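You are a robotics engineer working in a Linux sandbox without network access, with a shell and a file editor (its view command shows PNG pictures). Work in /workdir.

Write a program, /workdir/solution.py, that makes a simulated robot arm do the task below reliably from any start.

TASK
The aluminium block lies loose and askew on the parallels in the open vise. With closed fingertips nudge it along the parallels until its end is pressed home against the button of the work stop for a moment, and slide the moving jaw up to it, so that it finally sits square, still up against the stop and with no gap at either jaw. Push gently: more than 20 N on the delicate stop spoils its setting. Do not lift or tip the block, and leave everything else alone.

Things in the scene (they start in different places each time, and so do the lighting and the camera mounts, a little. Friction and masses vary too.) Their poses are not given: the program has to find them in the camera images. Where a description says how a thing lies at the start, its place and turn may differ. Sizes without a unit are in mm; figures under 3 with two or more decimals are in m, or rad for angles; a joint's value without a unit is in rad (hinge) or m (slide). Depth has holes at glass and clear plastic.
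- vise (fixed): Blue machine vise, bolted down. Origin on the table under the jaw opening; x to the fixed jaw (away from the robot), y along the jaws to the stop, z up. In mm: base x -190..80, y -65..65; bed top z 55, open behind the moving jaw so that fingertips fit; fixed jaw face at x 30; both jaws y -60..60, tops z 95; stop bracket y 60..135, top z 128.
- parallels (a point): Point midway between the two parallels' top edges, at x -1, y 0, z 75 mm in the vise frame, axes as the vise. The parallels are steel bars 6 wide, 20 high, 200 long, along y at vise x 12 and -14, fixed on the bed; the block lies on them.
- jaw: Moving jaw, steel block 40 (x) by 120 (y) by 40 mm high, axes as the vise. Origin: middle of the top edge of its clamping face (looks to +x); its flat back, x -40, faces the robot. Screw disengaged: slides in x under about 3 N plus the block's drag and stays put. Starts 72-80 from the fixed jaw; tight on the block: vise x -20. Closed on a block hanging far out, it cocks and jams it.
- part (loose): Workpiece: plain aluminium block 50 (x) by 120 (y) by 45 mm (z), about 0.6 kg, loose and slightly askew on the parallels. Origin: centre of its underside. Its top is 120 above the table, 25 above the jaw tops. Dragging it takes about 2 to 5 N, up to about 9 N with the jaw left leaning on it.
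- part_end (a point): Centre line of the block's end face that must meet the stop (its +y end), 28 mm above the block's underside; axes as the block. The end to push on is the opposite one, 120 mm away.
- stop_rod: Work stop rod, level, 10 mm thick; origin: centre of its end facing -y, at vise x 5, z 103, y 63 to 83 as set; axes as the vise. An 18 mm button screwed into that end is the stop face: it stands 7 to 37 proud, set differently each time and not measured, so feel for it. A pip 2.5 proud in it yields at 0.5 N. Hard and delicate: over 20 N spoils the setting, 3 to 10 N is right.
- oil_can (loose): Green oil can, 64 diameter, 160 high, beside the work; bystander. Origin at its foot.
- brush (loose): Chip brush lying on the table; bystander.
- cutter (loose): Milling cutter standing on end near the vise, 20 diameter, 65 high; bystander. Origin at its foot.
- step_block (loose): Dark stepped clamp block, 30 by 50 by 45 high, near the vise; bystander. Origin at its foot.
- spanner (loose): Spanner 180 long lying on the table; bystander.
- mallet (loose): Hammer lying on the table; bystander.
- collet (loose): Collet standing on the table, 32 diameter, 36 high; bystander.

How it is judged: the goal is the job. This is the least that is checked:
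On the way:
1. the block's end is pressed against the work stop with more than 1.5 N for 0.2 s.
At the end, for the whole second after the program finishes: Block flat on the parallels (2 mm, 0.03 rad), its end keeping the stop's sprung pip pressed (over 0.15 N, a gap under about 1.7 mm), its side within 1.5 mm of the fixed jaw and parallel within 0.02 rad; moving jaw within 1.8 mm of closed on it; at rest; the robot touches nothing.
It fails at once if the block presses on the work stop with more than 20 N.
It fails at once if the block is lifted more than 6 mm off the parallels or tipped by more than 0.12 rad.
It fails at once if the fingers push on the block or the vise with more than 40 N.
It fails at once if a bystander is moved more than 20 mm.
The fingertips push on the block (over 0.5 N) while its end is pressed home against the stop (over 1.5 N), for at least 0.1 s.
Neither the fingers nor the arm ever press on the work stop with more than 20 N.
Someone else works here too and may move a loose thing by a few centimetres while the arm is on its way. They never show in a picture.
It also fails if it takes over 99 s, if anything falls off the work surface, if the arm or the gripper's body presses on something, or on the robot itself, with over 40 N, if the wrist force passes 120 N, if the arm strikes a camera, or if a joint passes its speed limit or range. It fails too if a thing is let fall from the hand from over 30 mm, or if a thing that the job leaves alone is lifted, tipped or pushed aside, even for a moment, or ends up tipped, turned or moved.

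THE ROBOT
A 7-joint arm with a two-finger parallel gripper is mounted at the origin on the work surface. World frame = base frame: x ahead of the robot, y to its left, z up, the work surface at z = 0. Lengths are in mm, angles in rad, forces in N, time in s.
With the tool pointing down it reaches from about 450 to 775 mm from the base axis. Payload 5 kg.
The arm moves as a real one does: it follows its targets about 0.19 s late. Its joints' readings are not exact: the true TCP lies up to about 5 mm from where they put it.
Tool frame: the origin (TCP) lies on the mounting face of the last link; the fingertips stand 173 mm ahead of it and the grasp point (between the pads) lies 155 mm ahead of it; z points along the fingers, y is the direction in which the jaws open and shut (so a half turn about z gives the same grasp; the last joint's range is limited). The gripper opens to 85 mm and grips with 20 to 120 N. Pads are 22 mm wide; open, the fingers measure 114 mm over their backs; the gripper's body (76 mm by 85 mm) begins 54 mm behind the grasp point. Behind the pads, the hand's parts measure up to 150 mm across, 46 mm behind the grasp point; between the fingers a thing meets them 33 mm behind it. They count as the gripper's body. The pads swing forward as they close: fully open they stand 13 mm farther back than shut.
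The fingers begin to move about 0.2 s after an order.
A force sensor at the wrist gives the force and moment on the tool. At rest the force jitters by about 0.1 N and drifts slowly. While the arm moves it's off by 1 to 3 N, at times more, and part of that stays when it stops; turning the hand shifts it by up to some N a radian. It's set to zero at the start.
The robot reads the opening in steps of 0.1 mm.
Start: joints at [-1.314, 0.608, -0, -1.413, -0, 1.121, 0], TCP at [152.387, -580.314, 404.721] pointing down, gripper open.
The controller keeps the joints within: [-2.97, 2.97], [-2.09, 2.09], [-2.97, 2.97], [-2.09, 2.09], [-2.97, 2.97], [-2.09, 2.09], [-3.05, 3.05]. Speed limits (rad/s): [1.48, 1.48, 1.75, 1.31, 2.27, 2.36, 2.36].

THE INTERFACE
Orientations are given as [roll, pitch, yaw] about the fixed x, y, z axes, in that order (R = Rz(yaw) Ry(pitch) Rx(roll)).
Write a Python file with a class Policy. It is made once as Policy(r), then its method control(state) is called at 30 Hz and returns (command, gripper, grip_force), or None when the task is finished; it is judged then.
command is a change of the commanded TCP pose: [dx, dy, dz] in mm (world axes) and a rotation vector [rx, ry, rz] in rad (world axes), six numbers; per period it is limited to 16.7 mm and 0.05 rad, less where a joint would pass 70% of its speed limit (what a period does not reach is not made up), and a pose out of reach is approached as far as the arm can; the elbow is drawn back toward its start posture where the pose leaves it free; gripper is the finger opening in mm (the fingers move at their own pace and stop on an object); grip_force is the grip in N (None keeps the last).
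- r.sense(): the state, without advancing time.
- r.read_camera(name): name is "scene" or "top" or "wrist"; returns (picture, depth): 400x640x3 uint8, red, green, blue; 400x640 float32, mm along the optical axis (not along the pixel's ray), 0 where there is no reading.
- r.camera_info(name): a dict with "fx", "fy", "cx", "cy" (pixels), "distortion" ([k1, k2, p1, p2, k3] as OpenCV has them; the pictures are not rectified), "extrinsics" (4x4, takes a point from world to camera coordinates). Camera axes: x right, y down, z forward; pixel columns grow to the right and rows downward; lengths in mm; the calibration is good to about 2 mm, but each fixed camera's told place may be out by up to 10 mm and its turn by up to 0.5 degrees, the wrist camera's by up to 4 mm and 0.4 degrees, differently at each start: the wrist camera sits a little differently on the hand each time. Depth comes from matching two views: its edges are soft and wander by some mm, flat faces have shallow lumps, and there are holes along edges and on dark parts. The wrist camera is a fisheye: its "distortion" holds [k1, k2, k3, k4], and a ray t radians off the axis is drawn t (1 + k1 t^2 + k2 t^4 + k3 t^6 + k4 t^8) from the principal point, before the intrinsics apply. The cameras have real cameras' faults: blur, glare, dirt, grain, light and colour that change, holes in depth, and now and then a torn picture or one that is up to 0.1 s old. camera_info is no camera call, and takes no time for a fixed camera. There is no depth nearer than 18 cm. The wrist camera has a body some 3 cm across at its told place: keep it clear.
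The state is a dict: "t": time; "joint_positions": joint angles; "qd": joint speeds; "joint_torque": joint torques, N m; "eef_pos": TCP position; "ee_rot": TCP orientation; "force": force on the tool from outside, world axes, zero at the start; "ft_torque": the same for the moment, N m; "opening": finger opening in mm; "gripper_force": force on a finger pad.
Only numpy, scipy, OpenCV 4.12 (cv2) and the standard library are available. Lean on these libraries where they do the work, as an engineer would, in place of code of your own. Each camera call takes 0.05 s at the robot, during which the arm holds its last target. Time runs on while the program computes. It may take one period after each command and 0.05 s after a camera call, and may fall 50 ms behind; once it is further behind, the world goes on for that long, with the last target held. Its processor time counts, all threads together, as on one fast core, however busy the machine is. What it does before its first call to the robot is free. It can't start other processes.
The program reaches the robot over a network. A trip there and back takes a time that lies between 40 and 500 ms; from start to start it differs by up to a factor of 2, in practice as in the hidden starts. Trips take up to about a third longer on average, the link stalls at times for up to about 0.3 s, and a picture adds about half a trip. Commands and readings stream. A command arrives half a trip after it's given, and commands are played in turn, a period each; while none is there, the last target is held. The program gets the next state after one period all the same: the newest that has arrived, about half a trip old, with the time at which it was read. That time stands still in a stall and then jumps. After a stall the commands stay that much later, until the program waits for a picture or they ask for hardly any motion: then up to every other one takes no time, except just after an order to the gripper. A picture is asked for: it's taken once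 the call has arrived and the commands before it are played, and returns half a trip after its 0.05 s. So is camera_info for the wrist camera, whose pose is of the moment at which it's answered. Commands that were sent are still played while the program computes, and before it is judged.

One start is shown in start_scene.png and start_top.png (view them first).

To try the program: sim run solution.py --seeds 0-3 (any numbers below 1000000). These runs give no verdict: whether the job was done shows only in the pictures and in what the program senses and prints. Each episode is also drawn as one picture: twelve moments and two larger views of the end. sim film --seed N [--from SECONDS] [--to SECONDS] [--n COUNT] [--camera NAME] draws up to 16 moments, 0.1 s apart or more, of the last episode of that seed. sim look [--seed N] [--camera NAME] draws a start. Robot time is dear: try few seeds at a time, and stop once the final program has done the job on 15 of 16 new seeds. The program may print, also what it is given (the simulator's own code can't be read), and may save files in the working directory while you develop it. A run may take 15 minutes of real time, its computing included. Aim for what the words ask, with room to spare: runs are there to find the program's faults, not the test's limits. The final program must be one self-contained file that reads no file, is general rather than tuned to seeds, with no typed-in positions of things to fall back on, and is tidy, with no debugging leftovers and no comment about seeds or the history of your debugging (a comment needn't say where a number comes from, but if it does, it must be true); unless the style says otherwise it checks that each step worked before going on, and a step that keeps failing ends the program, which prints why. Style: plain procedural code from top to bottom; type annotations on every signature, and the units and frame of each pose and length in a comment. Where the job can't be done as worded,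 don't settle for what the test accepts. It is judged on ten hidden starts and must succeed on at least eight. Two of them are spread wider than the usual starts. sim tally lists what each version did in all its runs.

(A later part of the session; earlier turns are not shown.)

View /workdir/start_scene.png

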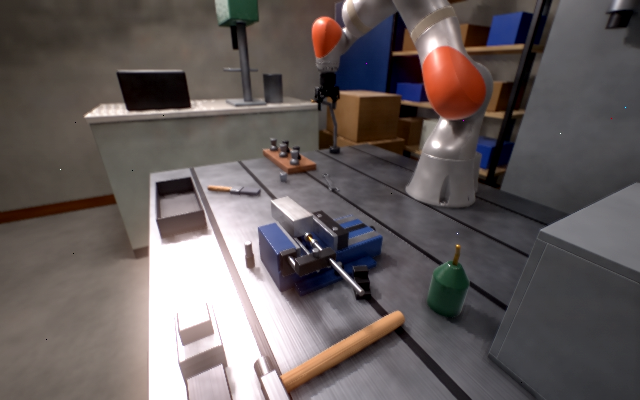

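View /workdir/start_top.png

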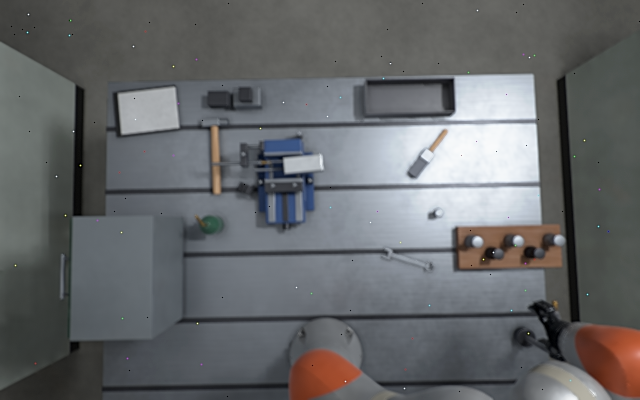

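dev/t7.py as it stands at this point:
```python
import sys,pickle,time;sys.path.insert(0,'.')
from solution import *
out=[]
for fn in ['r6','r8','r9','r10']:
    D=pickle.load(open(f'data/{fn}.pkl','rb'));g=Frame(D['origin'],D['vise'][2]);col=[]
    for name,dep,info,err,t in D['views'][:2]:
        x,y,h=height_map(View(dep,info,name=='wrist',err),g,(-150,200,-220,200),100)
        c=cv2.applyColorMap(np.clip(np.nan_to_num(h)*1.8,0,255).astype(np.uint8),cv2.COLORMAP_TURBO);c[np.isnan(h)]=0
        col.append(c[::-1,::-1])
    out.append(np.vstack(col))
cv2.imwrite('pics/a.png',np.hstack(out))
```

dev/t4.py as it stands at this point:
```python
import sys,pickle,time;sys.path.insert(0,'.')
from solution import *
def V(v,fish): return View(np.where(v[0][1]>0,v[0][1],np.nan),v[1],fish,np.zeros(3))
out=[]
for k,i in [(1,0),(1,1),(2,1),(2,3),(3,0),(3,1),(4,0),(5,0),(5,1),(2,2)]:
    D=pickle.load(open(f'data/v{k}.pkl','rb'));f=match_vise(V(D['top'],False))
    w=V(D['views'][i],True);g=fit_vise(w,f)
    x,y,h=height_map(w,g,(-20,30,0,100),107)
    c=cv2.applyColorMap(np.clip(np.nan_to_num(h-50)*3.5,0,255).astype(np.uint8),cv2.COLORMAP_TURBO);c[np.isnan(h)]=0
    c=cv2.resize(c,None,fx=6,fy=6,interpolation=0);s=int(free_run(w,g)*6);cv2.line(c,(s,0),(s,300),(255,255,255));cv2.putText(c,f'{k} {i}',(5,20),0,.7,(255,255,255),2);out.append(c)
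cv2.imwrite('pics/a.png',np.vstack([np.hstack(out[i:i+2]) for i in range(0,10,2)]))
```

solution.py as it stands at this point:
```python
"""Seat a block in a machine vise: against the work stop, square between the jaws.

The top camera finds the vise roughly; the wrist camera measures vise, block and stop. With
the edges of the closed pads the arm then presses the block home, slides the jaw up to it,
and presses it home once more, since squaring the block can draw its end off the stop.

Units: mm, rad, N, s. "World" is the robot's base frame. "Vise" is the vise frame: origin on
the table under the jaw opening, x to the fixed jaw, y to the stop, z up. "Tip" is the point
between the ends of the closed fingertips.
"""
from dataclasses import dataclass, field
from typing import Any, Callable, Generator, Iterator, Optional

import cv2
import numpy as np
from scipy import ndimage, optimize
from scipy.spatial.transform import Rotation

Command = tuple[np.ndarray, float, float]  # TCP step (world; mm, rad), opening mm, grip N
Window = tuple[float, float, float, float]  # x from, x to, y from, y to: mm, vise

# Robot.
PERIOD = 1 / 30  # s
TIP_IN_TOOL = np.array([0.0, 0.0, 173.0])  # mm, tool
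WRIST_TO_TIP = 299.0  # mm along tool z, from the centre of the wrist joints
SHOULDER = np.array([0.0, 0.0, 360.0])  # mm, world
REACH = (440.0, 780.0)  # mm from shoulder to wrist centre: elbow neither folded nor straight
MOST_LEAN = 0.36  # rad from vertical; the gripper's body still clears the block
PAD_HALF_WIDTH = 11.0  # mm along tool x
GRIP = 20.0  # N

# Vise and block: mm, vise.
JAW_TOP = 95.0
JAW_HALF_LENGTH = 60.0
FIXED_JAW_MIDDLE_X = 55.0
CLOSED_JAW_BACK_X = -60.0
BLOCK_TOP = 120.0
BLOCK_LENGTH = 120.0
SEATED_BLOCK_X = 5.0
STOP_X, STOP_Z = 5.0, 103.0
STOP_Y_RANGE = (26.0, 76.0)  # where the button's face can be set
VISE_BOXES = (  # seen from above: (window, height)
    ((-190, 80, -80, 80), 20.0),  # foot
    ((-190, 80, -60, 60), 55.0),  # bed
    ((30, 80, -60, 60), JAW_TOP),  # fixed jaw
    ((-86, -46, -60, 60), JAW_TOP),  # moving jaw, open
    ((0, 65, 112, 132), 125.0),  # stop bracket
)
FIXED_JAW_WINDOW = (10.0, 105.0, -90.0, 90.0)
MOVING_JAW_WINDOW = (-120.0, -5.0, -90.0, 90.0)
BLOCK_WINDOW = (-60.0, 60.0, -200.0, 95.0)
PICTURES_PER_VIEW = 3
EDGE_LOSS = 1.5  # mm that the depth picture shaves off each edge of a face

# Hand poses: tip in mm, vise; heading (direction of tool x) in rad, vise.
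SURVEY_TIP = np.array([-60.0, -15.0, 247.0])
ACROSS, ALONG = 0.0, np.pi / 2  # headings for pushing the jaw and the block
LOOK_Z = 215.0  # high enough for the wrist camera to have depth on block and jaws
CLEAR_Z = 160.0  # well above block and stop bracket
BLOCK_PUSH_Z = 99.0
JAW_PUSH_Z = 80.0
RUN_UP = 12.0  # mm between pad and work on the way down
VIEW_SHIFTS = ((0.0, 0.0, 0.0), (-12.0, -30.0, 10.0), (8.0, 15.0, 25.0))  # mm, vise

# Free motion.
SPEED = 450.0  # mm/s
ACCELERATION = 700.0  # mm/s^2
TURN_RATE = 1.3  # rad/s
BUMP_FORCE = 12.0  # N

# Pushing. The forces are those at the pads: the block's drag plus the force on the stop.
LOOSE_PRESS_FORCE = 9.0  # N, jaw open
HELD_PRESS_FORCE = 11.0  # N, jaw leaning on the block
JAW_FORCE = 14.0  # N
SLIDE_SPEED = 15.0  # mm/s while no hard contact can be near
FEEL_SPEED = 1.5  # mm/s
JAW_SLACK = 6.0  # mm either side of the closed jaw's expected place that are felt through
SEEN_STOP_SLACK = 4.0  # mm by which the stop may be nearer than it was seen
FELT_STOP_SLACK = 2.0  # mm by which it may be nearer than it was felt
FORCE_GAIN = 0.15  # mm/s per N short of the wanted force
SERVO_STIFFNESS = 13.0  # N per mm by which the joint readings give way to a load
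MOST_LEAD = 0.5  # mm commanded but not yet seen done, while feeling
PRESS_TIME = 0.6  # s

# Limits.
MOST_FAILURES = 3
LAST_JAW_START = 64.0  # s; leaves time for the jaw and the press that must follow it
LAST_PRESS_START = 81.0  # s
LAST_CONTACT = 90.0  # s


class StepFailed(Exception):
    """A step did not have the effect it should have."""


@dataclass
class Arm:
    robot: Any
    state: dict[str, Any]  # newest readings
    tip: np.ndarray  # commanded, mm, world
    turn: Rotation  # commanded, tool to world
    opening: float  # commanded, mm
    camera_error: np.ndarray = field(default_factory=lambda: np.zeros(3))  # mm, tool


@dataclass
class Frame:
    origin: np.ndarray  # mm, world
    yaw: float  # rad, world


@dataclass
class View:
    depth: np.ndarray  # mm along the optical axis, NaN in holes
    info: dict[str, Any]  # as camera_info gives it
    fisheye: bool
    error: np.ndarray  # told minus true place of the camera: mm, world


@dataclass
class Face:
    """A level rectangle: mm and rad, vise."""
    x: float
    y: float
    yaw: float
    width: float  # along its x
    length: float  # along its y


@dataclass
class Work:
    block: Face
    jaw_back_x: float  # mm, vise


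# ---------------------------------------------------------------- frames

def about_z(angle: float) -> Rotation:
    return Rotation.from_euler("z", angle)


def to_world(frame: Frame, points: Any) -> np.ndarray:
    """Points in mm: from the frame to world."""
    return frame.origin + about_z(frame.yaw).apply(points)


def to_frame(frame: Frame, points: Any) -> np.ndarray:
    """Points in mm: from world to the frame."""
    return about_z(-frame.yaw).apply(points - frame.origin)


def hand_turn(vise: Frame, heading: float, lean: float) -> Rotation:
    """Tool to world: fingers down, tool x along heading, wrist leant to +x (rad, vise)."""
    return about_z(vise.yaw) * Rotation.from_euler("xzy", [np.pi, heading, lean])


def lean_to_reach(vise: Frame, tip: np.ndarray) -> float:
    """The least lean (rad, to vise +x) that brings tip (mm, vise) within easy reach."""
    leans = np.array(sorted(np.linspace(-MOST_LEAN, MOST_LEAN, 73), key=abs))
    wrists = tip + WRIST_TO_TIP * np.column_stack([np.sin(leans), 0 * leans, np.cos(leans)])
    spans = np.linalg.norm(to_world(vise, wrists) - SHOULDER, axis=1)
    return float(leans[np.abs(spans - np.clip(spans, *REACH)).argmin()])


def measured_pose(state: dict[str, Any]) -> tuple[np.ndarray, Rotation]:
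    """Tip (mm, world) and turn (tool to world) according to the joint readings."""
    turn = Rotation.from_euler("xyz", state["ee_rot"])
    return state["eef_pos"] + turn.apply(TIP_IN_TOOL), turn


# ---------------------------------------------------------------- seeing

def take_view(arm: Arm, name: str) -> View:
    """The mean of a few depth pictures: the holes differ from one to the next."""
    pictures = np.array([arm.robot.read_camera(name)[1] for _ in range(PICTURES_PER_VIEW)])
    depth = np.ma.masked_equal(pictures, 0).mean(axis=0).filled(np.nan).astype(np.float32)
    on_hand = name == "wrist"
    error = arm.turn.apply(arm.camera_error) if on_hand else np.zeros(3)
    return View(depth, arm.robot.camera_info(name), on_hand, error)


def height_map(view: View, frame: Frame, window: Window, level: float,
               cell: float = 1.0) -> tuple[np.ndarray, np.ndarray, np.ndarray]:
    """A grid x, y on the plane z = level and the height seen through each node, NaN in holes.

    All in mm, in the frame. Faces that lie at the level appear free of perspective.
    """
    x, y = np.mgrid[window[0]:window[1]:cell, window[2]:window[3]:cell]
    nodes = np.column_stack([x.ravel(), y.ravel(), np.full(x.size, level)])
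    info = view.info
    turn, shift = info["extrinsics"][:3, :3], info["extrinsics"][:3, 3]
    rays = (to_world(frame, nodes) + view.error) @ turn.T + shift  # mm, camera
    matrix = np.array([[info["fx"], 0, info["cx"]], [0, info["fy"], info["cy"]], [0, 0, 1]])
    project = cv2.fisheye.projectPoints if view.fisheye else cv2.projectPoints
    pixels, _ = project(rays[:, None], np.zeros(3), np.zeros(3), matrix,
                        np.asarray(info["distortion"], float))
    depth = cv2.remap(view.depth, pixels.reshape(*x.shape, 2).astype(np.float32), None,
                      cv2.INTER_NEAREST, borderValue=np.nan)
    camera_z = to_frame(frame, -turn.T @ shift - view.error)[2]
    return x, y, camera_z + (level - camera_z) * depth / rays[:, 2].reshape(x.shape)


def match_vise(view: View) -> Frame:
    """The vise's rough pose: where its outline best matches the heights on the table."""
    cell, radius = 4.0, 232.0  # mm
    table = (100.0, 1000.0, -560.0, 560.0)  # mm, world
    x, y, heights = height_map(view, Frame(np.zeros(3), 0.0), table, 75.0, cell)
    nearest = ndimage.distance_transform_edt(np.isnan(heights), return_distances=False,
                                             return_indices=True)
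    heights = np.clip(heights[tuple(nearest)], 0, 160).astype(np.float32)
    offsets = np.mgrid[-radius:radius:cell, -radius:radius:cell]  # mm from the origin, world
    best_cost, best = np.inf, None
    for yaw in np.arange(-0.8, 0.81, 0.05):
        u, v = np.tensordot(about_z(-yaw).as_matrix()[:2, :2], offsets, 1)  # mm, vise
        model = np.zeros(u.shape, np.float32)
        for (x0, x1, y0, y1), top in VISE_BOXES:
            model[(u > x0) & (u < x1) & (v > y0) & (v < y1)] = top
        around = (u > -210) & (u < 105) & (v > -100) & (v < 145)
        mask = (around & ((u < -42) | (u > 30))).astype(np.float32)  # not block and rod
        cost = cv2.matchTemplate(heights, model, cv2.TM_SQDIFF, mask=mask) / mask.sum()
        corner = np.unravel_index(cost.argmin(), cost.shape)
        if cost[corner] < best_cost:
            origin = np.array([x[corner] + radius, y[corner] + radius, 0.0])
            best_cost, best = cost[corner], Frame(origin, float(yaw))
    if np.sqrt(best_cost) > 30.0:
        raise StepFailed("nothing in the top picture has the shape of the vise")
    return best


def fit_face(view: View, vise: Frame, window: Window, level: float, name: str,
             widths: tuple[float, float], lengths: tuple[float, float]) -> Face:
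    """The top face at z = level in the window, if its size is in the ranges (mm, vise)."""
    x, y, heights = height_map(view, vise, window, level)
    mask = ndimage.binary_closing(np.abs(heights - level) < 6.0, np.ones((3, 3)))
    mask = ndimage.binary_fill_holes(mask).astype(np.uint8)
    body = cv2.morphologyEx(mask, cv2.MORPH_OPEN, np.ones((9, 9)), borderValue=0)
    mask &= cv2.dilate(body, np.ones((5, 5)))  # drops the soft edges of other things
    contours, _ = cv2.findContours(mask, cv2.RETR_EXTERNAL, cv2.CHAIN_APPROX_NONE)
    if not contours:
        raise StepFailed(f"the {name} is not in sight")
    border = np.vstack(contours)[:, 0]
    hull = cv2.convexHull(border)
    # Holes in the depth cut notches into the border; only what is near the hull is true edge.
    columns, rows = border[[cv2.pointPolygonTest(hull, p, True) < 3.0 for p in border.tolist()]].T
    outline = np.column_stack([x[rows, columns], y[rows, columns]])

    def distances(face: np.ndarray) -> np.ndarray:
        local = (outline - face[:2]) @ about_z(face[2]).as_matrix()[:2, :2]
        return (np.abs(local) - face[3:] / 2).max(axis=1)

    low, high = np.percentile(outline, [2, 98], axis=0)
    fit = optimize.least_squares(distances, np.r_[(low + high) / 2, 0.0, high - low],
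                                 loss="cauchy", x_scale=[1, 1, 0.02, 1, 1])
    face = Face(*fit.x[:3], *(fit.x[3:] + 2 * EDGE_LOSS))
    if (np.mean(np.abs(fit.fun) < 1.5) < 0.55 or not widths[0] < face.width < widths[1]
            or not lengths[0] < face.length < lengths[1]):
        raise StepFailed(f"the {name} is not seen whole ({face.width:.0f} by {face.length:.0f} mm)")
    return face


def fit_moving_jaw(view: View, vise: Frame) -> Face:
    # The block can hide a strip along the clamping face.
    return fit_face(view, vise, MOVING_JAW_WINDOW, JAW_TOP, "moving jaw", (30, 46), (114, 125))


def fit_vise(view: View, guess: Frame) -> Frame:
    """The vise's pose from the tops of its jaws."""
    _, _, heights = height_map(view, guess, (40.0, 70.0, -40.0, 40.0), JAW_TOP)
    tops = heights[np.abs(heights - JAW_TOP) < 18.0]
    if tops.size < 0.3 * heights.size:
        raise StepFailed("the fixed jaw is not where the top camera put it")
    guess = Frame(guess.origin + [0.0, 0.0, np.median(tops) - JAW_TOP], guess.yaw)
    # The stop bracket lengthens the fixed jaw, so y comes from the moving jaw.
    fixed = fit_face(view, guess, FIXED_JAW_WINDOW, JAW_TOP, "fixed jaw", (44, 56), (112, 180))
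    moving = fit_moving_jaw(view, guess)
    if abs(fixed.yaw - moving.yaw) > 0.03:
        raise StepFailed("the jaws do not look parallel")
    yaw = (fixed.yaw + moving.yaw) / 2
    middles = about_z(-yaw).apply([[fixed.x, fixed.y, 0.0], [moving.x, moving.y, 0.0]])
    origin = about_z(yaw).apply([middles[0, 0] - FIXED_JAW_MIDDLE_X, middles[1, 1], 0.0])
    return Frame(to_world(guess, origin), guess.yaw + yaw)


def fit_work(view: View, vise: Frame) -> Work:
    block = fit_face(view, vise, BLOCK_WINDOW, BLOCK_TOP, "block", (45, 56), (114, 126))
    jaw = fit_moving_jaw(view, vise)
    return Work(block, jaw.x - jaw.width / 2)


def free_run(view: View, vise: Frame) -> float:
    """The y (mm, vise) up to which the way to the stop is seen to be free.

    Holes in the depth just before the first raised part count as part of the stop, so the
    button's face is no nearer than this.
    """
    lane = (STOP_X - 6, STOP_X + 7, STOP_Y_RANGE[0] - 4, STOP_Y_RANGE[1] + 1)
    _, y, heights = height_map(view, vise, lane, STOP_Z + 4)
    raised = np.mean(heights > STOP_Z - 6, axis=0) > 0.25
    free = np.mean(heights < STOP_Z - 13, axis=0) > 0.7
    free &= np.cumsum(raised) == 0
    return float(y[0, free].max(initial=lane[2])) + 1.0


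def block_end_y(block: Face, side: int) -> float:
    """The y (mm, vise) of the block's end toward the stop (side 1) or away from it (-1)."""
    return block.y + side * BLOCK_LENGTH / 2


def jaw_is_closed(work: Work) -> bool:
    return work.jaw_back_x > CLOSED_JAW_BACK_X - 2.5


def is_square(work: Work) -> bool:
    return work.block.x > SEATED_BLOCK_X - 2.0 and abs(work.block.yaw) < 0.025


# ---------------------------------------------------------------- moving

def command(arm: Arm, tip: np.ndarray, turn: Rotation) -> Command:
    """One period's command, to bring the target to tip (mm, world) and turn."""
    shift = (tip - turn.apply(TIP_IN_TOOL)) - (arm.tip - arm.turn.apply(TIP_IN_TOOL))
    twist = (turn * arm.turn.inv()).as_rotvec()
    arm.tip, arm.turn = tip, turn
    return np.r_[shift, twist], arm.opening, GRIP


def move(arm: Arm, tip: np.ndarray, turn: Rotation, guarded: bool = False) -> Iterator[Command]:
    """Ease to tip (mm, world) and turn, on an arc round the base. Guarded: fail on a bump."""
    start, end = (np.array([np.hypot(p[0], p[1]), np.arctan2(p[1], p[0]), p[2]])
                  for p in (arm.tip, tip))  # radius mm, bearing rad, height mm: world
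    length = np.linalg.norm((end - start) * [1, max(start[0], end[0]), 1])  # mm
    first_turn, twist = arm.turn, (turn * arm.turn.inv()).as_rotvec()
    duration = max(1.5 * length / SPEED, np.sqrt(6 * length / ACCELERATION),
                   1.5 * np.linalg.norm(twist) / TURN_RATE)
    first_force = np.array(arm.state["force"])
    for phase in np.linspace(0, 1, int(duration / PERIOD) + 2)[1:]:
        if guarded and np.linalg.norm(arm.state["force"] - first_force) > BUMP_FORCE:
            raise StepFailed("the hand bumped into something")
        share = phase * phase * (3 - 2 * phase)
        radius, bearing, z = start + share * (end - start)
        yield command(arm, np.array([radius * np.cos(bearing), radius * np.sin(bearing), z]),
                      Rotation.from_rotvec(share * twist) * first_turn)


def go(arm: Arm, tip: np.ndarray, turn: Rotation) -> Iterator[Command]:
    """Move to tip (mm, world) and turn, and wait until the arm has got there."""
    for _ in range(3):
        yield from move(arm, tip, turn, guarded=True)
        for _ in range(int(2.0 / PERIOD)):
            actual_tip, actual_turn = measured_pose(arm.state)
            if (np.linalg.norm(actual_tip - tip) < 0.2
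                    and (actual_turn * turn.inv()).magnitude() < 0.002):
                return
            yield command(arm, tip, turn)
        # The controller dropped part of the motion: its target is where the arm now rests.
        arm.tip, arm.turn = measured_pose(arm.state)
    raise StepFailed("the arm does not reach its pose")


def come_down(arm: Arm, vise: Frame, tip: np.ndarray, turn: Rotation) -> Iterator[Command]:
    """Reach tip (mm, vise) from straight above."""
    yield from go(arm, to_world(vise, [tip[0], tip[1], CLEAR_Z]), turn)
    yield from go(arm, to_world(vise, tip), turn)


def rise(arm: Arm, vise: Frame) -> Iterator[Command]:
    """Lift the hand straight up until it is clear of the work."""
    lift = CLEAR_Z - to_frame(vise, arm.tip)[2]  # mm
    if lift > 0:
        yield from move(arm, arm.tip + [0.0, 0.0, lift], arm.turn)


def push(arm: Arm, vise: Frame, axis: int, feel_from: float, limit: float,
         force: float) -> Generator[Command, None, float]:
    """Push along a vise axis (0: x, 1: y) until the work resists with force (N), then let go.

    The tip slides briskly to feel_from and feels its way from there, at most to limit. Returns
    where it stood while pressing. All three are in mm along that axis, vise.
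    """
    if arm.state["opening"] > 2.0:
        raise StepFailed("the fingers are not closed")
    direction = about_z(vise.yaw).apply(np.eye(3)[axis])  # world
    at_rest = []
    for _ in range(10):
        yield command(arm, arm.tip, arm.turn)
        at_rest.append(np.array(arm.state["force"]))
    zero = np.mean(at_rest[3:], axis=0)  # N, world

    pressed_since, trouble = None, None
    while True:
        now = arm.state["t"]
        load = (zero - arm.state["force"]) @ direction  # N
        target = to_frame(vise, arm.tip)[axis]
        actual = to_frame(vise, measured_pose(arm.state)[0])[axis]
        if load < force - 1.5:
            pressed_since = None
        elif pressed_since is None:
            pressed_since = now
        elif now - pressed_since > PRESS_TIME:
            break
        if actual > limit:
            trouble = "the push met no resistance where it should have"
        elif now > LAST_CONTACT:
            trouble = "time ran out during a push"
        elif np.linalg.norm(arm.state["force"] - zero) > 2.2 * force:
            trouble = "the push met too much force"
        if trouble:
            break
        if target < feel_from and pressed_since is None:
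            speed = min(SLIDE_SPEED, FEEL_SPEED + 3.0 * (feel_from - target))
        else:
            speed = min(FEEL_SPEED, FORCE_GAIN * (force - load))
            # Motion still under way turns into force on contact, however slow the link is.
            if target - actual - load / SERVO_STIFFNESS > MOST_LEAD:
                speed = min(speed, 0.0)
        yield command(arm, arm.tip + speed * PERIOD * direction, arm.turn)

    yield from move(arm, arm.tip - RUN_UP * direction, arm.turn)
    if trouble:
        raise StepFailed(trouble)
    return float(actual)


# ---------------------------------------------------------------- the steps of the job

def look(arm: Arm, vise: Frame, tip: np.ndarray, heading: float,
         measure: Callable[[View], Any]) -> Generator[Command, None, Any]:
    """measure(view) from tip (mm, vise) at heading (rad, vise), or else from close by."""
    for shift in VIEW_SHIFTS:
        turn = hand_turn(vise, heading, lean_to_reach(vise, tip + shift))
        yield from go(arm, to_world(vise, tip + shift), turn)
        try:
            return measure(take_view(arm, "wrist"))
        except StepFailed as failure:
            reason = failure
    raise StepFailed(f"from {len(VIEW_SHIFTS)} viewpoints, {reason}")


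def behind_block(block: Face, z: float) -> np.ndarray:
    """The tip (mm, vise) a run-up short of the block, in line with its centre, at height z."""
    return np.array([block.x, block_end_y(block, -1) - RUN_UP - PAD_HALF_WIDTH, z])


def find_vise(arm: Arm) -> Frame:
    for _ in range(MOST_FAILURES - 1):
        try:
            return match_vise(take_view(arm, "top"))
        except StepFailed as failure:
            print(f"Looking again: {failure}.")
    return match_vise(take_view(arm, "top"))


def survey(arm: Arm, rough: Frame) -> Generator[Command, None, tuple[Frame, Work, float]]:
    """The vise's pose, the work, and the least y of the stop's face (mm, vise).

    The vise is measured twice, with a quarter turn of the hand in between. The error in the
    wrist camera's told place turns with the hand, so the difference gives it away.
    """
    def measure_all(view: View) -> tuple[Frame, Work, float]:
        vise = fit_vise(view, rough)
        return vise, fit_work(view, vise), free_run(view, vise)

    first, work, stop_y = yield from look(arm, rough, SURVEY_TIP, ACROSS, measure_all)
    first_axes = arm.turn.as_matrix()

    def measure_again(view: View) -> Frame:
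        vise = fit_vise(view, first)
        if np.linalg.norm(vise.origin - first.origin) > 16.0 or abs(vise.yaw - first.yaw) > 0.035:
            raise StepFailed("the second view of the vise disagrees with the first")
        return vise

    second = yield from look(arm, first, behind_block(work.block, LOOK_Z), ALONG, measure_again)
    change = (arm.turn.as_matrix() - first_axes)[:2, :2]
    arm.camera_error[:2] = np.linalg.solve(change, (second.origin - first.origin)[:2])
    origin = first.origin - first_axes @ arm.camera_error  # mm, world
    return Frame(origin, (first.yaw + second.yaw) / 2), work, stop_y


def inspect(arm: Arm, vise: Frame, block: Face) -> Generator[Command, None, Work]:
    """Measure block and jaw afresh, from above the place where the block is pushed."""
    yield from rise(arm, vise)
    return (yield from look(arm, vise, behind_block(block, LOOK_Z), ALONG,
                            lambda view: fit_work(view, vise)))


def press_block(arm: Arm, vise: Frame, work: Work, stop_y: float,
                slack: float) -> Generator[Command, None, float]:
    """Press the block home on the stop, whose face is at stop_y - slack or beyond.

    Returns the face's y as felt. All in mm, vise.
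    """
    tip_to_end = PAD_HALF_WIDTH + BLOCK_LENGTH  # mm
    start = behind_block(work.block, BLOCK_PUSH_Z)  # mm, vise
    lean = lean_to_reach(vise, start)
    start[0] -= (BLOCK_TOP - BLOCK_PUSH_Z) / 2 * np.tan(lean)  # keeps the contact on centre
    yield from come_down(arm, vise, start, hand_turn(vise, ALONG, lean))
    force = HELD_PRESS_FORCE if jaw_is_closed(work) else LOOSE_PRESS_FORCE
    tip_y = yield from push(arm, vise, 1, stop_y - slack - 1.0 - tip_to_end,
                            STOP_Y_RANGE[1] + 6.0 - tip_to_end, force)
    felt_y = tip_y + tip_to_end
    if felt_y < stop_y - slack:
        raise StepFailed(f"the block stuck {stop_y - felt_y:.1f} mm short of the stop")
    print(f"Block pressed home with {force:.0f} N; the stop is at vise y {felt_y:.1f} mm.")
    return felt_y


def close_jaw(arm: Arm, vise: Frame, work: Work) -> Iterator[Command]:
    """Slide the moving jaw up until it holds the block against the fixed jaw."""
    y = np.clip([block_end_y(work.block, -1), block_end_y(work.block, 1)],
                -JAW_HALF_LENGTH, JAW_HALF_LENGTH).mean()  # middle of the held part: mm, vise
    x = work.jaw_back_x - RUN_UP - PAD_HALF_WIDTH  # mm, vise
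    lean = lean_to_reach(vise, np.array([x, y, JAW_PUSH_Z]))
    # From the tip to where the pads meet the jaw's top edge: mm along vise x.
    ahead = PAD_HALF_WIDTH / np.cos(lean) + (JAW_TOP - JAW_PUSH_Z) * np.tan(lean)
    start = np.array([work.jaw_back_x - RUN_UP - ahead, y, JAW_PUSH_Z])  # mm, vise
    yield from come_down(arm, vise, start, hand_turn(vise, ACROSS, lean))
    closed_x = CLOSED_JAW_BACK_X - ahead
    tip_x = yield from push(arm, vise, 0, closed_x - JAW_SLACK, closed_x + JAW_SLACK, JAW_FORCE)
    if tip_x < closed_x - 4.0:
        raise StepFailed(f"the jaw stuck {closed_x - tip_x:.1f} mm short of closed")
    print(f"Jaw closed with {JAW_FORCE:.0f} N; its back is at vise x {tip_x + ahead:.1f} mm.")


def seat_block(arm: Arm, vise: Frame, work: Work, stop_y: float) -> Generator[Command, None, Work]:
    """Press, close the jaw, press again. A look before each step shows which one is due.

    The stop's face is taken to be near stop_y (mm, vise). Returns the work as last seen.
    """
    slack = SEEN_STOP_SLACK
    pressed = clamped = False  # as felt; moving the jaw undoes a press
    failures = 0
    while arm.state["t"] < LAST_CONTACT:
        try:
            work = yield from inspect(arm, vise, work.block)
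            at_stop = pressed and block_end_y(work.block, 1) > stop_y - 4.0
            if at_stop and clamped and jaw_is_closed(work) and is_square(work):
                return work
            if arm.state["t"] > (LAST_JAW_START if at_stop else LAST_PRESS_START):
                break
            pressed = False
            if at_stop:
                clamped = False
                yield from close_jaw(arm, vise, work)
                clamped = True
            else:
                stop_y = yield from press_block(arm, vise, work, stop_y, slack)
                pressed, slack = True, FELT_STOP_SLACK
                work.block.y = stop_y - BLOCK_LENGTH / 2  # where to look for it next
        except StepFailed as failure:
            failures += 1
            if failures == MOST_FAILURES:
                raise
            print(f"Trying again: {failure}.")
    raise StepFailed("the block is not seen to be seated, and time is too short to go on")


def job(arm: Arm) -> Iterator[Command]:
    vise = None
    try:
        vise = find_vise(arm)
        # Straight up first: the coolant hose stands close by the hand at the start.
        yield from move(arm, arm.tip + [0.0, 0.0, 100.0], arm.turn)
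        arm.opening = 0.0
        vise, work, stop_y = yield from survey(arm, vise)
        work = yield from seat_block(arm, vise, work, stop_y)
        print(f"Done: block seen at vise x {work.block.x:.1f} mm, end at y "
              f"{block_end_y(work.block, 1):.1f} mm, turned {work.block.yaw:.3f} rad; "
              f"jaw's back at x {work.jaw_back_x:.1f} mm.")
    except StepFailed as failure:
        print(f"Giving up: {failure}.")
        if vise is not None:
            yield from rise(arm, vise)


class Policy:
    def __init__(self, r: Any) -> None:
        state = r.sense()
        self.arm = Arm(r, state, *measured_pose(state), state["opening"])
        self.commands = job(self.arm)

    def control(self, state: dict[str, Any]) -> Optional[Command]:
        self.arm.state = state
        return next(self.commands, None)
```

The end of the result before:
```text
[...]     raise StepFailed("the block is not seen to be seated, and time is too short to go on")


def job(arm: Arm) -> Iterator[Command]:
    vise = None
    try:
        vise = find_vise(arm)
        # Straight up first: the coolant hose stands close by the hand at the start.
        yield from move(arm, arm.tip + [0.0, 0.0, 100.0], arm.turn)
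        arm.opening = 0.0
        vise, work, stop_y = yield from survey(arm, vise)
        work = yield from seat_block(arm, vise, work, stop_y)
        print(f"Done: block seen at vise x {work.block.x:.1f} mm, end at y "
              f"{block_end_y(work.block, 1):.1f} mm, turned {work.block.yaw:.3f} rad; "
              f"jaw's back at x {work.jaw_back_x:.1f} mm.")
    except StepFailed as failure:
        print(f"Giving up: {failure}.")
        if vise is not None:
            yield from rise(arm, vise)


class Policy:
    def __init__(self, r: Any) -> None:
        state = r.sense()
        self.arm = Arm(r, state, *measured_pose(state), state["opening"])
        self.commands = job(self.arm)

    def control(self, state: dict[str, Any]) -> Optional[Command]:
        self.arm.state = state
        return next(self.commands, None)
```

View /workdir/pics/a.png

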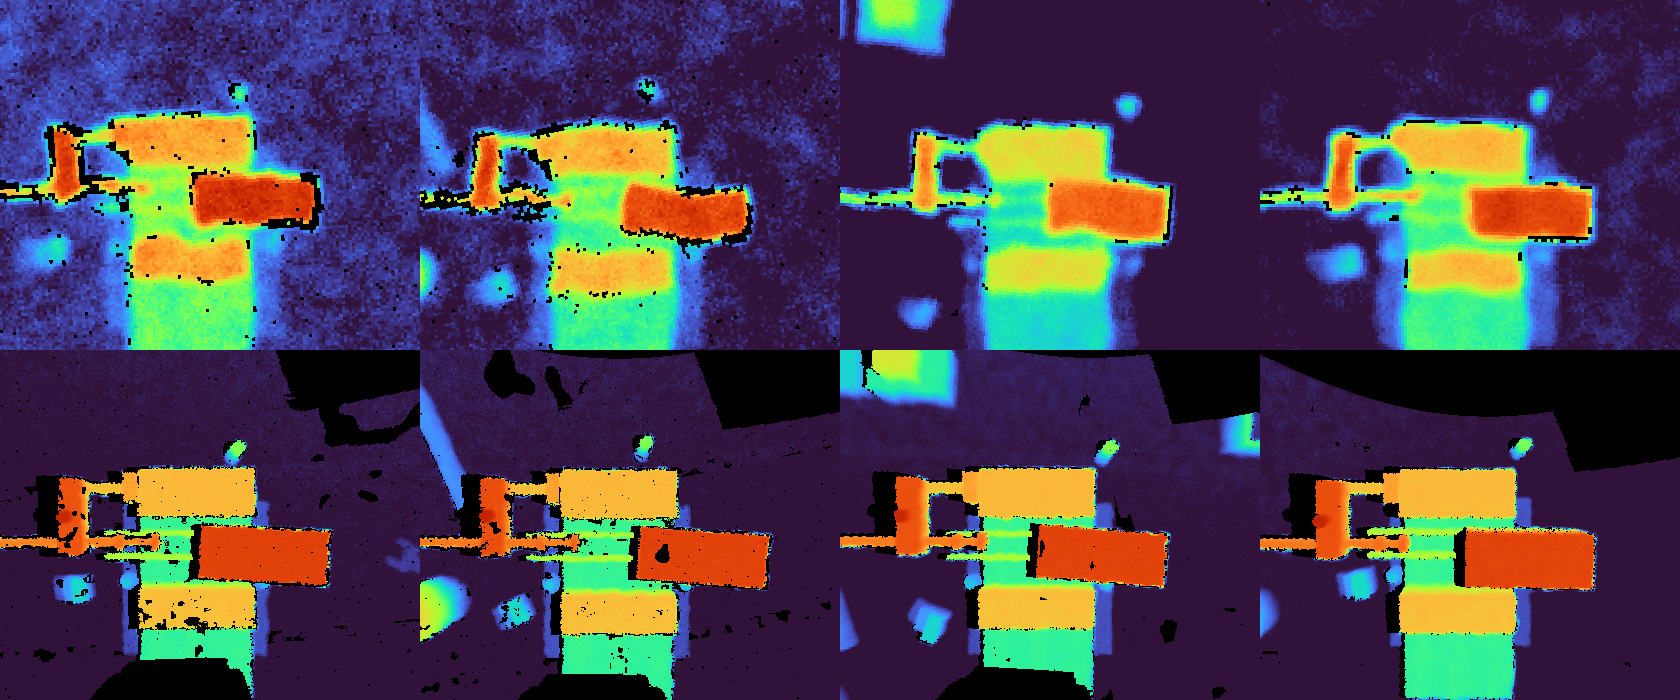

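```bash
cd /workdir; python3 - <<'E'
s=open('solution.py').read()
a='''    heights = np.clip(heights[tuple(nearest)], 0, 160).astype(np.float32)
'''
assert a in s
s=s.replace(a,'''    heights = heights[tuple(nearest)] - np.nanmedian(heights)  # holes filled; mm above the table
    heights = np.clip(heights, 0, 160).astype(np.float32)
''')
s=s.replace("if np.sqrt(best_cost) > 30.0:","if np.sqrt(best_cost) > 30.0:  # mm, root mean square")
open('solution.py','w').write(s)
import pickle,numpy as np
g={};exec(s.replace("    if np.sqrt(best_cost) > 30.0:","    print('cost',np.sqrt(best_cost),np.nanmedian(height_map(view, Frame(np.zeros(3), 0.0), table, 75.0, cell)[2]),end=' ')\n    if np.sqrt(best_cost) > 30.0:"),g)
for fn in ['r6','r7','r8','r9','r10']:
    D=pickle.load(open(f'data/{fn}.pkl','rb'));n,dep,info,err,t=D['views'][0]
    f=g['match_vise'](g['View'](dep,info,False,err));print(f.origin[:2]-D['origin'][:2],f.yaw-D['vise'][2])
for k in range(1,4):
    D=pickle.load(open(f'data/v{k}.pkl','rb'));v=D['top'];print(g['match_vise'](g['View'](np.where(v[0][1]>0,v[0][1],np.nan),v[1],False,np.zeros(3))))
E
sim run solution.py --seeds 200-203
```

```text
cost 17.77676 7.015051109273827 [ 9.42570486 14.26796083] 0.027210394558960654
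cost 17.489988 -2.267332132689262 [ 2.64173332 -2.43998295] -0.01374056811124827
cost 18.252623 6.1581320956390755 [-1.03682077 15.58873802] 0.03249112197270265
cost 17.44614 -2.5115875350464876 [-0.94467981 -6.79104453] -0.06500421033505499
cost 16.421259 7.093264238970278 [ 0.07464901 -4.73529592] -0.037595359959772326
cost 18.2516 -4.836215975788036 Frame(origin=array([648., 132.,   0.]), yaw=0.20000000000000084)
cost 17.053534 7.291486375050681 Frame(origin=array([612., -12.,   0.]), yaw=-0.14999999999999947)
cost 16.769997 7.265036109745097 Frame(origin=array([524.,  68.,   0.]), yaw=6.661338147750939e-16)
seed 200: ran (60.97 s, 0.15 s of it while the program computed)
  peaks (forces smoothed over 0.04 s; joint_speed as a share of its limit): {'wrist_N': 19.04, 'joint_speed': 0.59}
  printed:
    Block pressed home with 9 N; the stop is at vise y 52.8 mm.
    Jaw closed with 14 N; its back is at vise x -59.2 mm.
    Block pressed home with 11 N; the stop is at vise y 52.7 mm.
    Done: block seen at vise x 7.1 mm, end at y 52.3 mm, turned 0.002 rad; jaw's back at x -57.6 mm.
seed 201: ran (59.34 s, 0.16 s of it while the program computed)
  peaks (forces smoothed over 0.04 s; joint_speed as a share of its limit): {'wrist_N': 19.43, 'joint_speed': 0.58}
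  printed:
    Block pressed home with 9 N; the stop is at vise y 62.8 mm.
    Jaw closed with 14 N; its back is at vise x -59.7 mm.
    Block pressed home with 11 N; the stop is at vise y 62.8 mm.
    Done: block seen at vise x 6.3 mm, end at y 62.7 mm, turned -0.003 rad; jaw's back at x -58.5 mm.
seed 202: ran (60.1 s, 0.15 s of it while the program computed)
  peaks (forces smoothed over 0.04 s; joint_speed as a share of its limit): {'wrist_N': 19.65, 'joint_speed': 0.6}
  printed:
    Block pressed home with 9 N; the stop is at vise y 49.3 mm.
    Jaw closed with 14 N; its back is at vise x -59.9 mm.
    Block pressed home with 11 N; the stop is at vise y 49.3 mm.
    Done: block seen at vise x 6.6 mm, end at y 49.6 mm, turned -0.009 rad; jaw's back at x -58.5 mm.
seed 203: ran (60.32 s, 0.16 s of it while the program computed)
  peaks (forces smoothed over 0.04 s; joint_speed as a share of its limit): {'wrist_N': 18.47, 'joint_speed': 0.59}
  printed:
    Block pressed home with 9 N; the stop is at vise y 55.2 mm.
    Jaw closed with 14 N; its back is at vise x -60.2 mm.
    Block pressed home with 11 N; the stop is at vise y 55.0 mm.
    Done: block seen at vise x 6.7 mm, end at y 55.6 mm, turned -0.009 rad; jaw's back at x -58.3 mm.
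seed 200 drawn, picture: /workdir/pics/film_15_200.png
seed 201 drawn, picture: /workdir/pics/film_15_201.png
seed 202 drawn, picture: /workdir/pics/film_15_202.png
seed 203 drawn, picture: /workdir/pics/film_15_203.png
4 run
```

View /workdir/pics/film_15_201.png

```bash
cd /workdir; sim run solution.py --seeds 204-209 | grep -v drawn
```

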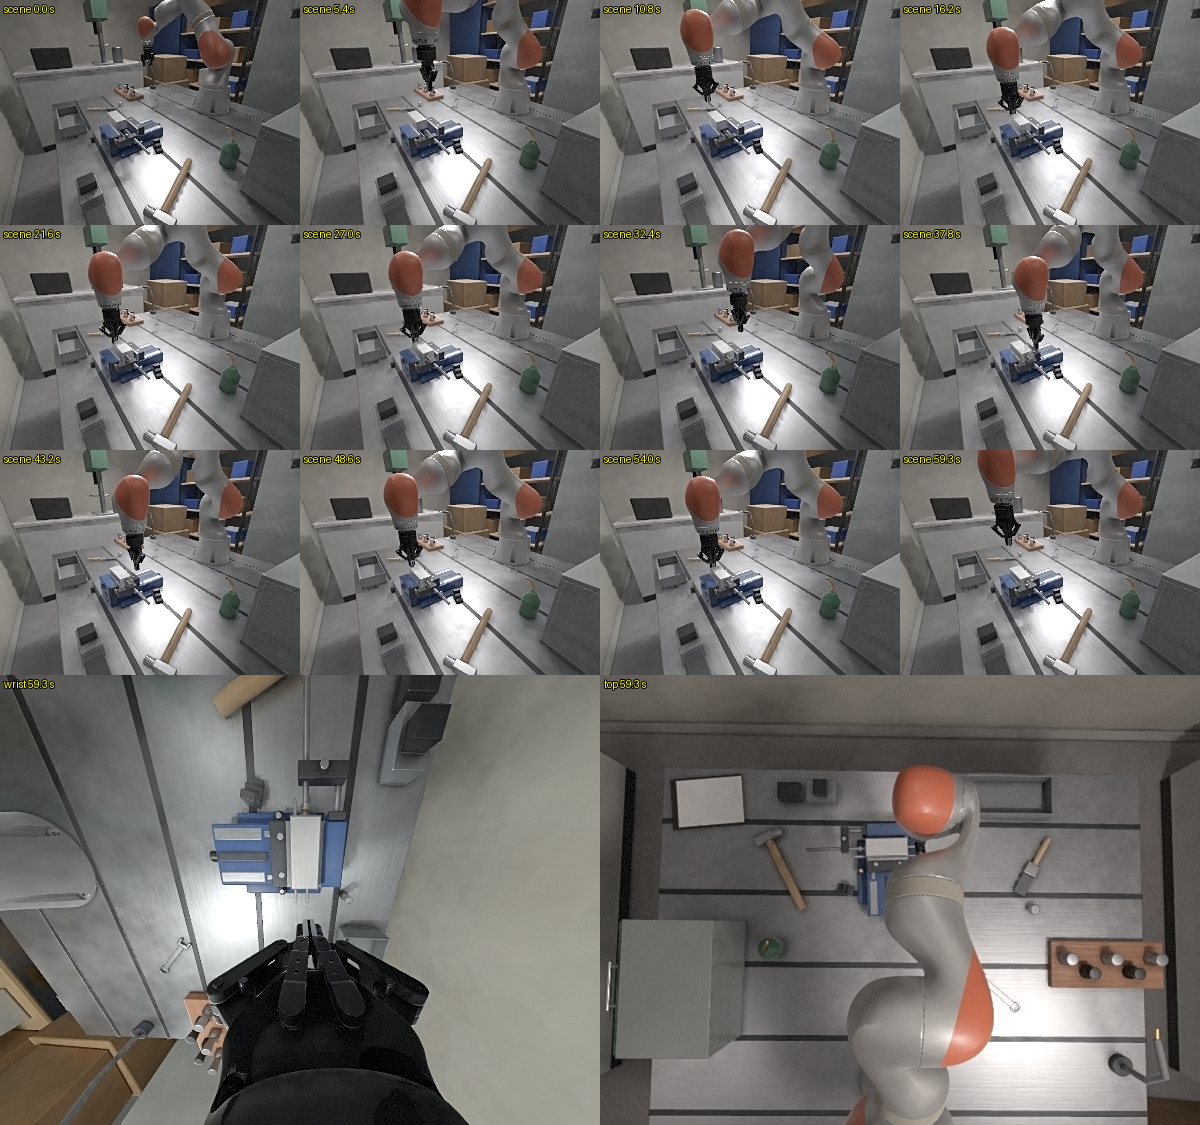

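```text
seed 204: ran (62.74 s, 0.13 s of it while the program computed)
  peaks (forces smoothed over 0.04 s; joint_speed as a share of its limit): {'wrist_N': 18.16, 'joint_speed': 0.6}
  printed:
    Block pressed home with 9 N; the stop is at vise y 58.9 mm.
    Jaw closed with 14 N; its back is at vise x -59.9 mm.
    Block pressed home with 11 N; the stop is at vise y 58.7 mm.
    Done: block seen at vise x 6.8 mm, end at y 58.8 mm, turned 0.000 rad; jaw's back at x -58.3 mm.
seed 205: ran (60.98 s, 0.16 s of it while the program computed)
  peaks (forces smoothed over 0.04 s; joint_speed as a share of its limit): {'wrist_N': 19.38, 'joint_speed': 0.58}
  printed:
    Block pressed home with 9 N; the stop is at vise y 46.2 mm.
    Jaw closed with 14 N; its back is at vise x -59.9 mm.
    Block pressed home with 11 N; the stop is at vise y 46.1 mm.
    Done: block seen at vise x 6.8 mm, end at y 46.7 mm, turned -0.004 rad; jaw's back at x -58.4 mm.
seed 206: ran (58.66 s, 0.15 s of it while the program computed)
  peaks (forces smoothed over 0.04 s; joint_speed as a share of its limit): {'wrist_N': 17.76, 'joint_speed': 0.59}
  printed:
    Block pressed home with 9 N; the stop is at vise y 33.9 mm.
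    Jaw closed with 14 N; its back is at vise x -59.5 mm.
    Block pressed home with 11 N; the stop is at vise y 33.9 mm.
    Done: block seen at vise x 6.3 mm, end at y 34.5 mm, turned 0.005 rad; jaw's back at x -58.2 mm.
seed 207: ran (62.48 s, 0.14 s of it while the program computed)
  peaks (forces smoothed over 0.04 s; joint_speed as a share of its limit): {'wrist_N': 19.86, 'joint_speed': 0.58}
  printed:
    Block pressed home with 9 N; the stop is at vise y 53.5 mm.
    Jaw closed with 14 N; its back is at vise x -60.2 mm.
    Block pressed home with 11 N; the stop is at vise y 53.5 mm.
    Done: block seen at vise x 6.6 mm, end at y 54.0 mm, turned 0.001 rad; jaw's back at x -58.9 mm.
seed 208: ran (62.0 s, 0.13 s of it while the program computed)
  peaks (forces smoothed over 0.04 s; joint_speed as a share of its limit): {'wrist_N': 18.52, 'joint_speed': 0.62}
  printed:
    Block pressed home with 9 N; the stop is at vise y 47.6 mm.
    Jaw closed with 14 N; its back is at vise x -59.5 mm.
    Block pressed home with 11 N; the stop is at vise y 47.6 mm.
    Done: block seen at vise x 6.2 mm, end at y 48.4 mm, turned -0.004 rad; jaw's back at x -58.5 mm.
seed 209: ran (65.35 s, 0.13 s of it while the program computed)
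  peaks (forces smoothed over 0.04 s; joint_speed as a share of its limit): {'wrist_N': 15.05, 'joint_speed': 0.65}
  printed:
    Block pressed home with 9 N; the stop is at vise y 48.8 mm.
    Jaw closed with 14 N; its back is at vise x -58.0 mm.
    Block pressed home with 11 N; the stop is at vise y 48.7 mm.
    Done: block seen at vise x 6.8 mm, end at y 48.7 mm, turned 0.003 rad; jaw's back at x -58.4 mm.
6 run
```

```bash
cd /workdir; sim run solution.py --seeds 210-215 | grep -v drawn; sim tally; python3 - <<'E'
import cv2,glob,numpy as np
ims=[]
for s in range(200,216):
    im=cv2.imread(glob.glob(f'pics/film_*_{s}.png')[0])[675+70:675+250,190:400]
    im=cv2.resize(im,None,fx=2,fy=2,interpolation=cv2.INTER_CUBIC);cv2.putText(im,str(s),(4,22),0,.8,(0,0,255),2);ims.append(im)
cv2.imwrite('pics/a.png',np.vstack([np.hstack(ims[i:i+4]) for i in range(0,16,4)]))
E
```

View /workdir/pics/a.png

```text
seed 210: ran (62.65 s, 0.14 s of it while the program computed)
  peaks (forces smoothed over 0.04 s; joint_speed as a share of its limit): {'wrist_N': 18.05, 'joint_speed': 0.57}
  printed:
    Block pressed home with 9 N; the stop is at vise y 56.6 mm.
    Jaw closed with 14 N; its back is at vise x -58.4 mm.
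    Block pressed home with 11 N; the stop is at vise y 56.5 mm.
    Done: block seen at vise x 6.8 mm, end at y 55.7 mm, turned 0.005 rad; jaw's back at x -58.6 mm.
seed 211: ran (60.51 s, 0.14 s of it while the program computed)
  peaks (forces smoothed over 0.04 s; joint_speed as a share of its limit): {'wrist_N': 19.69, 'joint_speed': 0.6}
  printed:
    Block pressed home with 9 N; the stop is at vise y 49.1 mm.
    Jaw closed with 14 N; its back is at vise x -60.2 mm.
    Block pressed home with 11 N; the stop is at vise y 49.1 mm.
    Done: block seen at vise x 6.1 mm, end at y 49.8 mm, turned -0.001 rad; jaw's back at x -58.5 mm.
seed 212: ran (60.21 s, 0.15 s of it while the program computed)
  peaks (forces smoothed over 0.04 s; joint_speed as a share of its limit): {'wrist_N': 19.33, 'joint_speed': 0.57}
  printed:
    Block pressed home with 9 N; the stop is at vise y 30.8 mm.
    Jaw closed with 14 N; its back is at vise x -59.4 mm.
    Block pressed home with 11 N; the stop is at vise y 30.7 mm.
    Done: block seen at vise x 6.6 mm, end at y 31.0 mm, turned -0.008 rad; jaw's back at x -58.4 mm.
seed 213: ran (58.18 s, 0.14 s of it while the program computed)
  peaks (forces smoothed over 0.04 s; joint_speed as a share of its limit): {'wrist_N': 15.15, 'joint_speed': 0.63}
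  printed:
    Block pressed home with 9 N; the stop is at vise y 48.0 mm.
    Jaw closed with 14 N; its back is at vise x -58.8 mm.
    Block pressed home with 11 N; the stop is at vise y 47.8 mm.
    Done: block seen at vise x 6.1 mm, end at y 48.8 mm, turned -0.004 rad; jaw's back at x -58.6 mm.
seed 214: ran (59.91 s, 0.13 s of it while the program computed)
  peaks (forces smoothed over 0.04 s; joint_speed as a share of its limit): {'wrist_N': 19.59, 'joint_speed': 0.58}
  printed:
    Block pressed home with 9 N; the stop is at vise y 45.4 mm.
    Jaw closed with 14 N; its back is at vise x -59.8 mm.
    Block pressed home with 11 N; the stop is at vise y 45.4 mm.
    Done: block seen at vise x 7.0 mm, end at y 46.5 mm, turned -0.006 rad; jaw's back at x -57.6 mm.
seed 215: ran (61.03 s, 0.15 s of it while the program computed)
  peaks (forces smoothed over 0.04 s; joint_speed as a share of its limit): {'wrist_N': 18.71, 'joint_speed': 0.58}
  printed:
    Block pressed home with 9 N; the stop is at vise y 44.9 mm.
    Jaw closed with 14 N; its back is at vise x -59.5 mm.
    Block pressed home with 11 N; the stop is at vise y 44.9 mm.
    Done: block seen at vise x 6.3 mm, end at y 44.8 mm, turned 0.003 rad; jaw's back at x -59.1 mm.
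6 run
version 1, dev/grab.py: 1 runs, on seeds 1; peak wrist force 0 N, highest fall 0 mm, largest shift of a thing to be left alone 0 mm
version 2, dev/e1.py: 3 runs, on seeds 1-3; peak wrist force 1 N, highest fall 0 mm, largest shift of a thing to be left alone 0 mm
version 3, dev/e2.py: 2 runs, on seeds 1-2; peak wrist force 46 N, highest fall 0 mm, largest shift of a thing to be left alone 0 mm
version 4, dev/run.py: 3 runs, on seeds 102,112,120; peak wrist force 17 N, highest fall 0 mm, largest shift of a thing to be left alone 0 mm
version 5, dev/run.py: 1 runs, on seeds 120; peak wrist force 19 N, highest fall 0 mm, largest shift of a thing to be left alone 0 mm
version 6, dev/runx.py: 1 runs, on seeds 3; peak wrist force 15 N, highest fall 0 mm, largest shift of a thing to be left alone 0 mm
version 7, solution.py as it stands: 16 runs, on seeds 200-215; peak wrist force 20 N, highest fall 0 mm, largest shift of a thing to be left alone 0 mm
```

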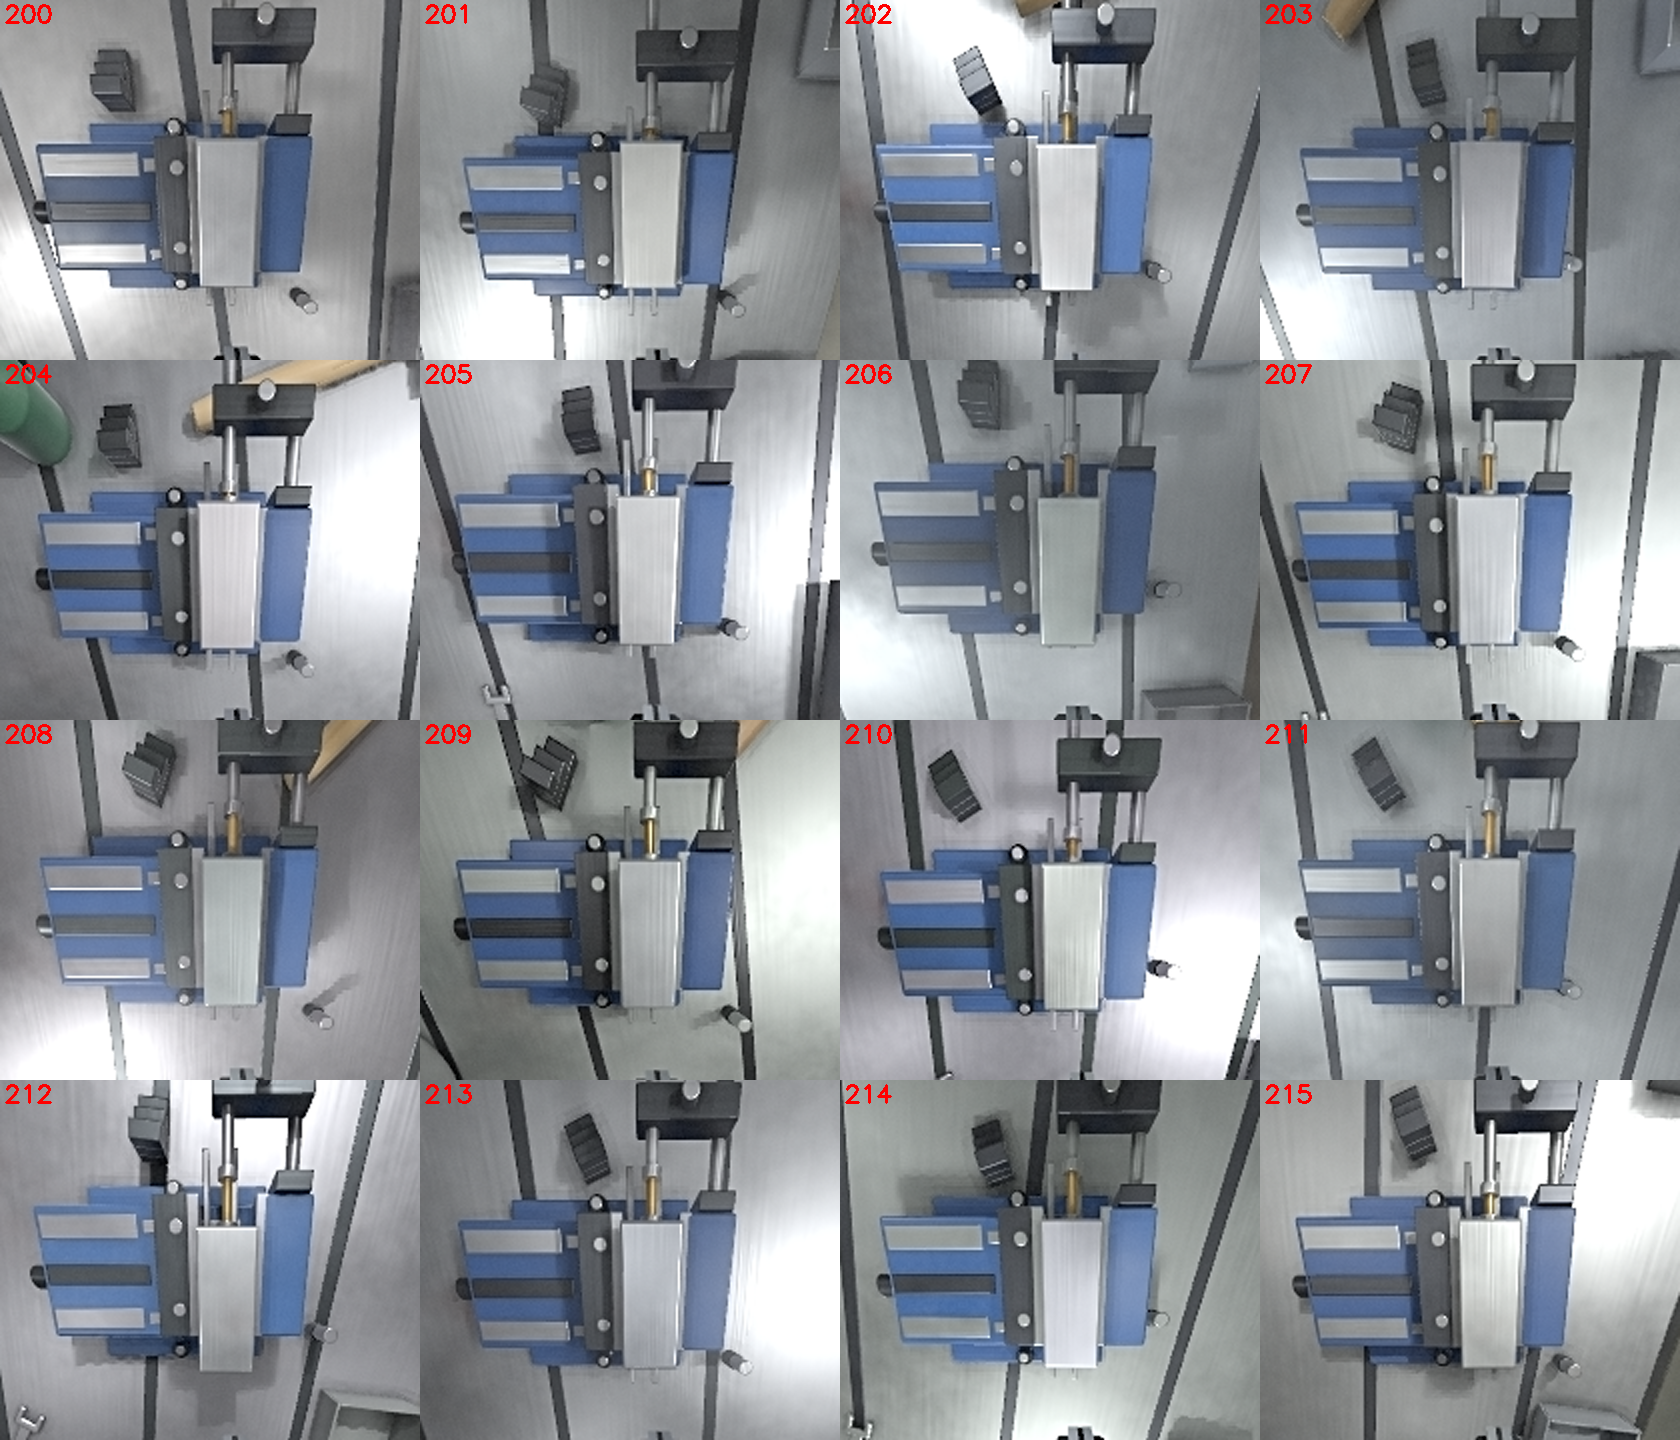

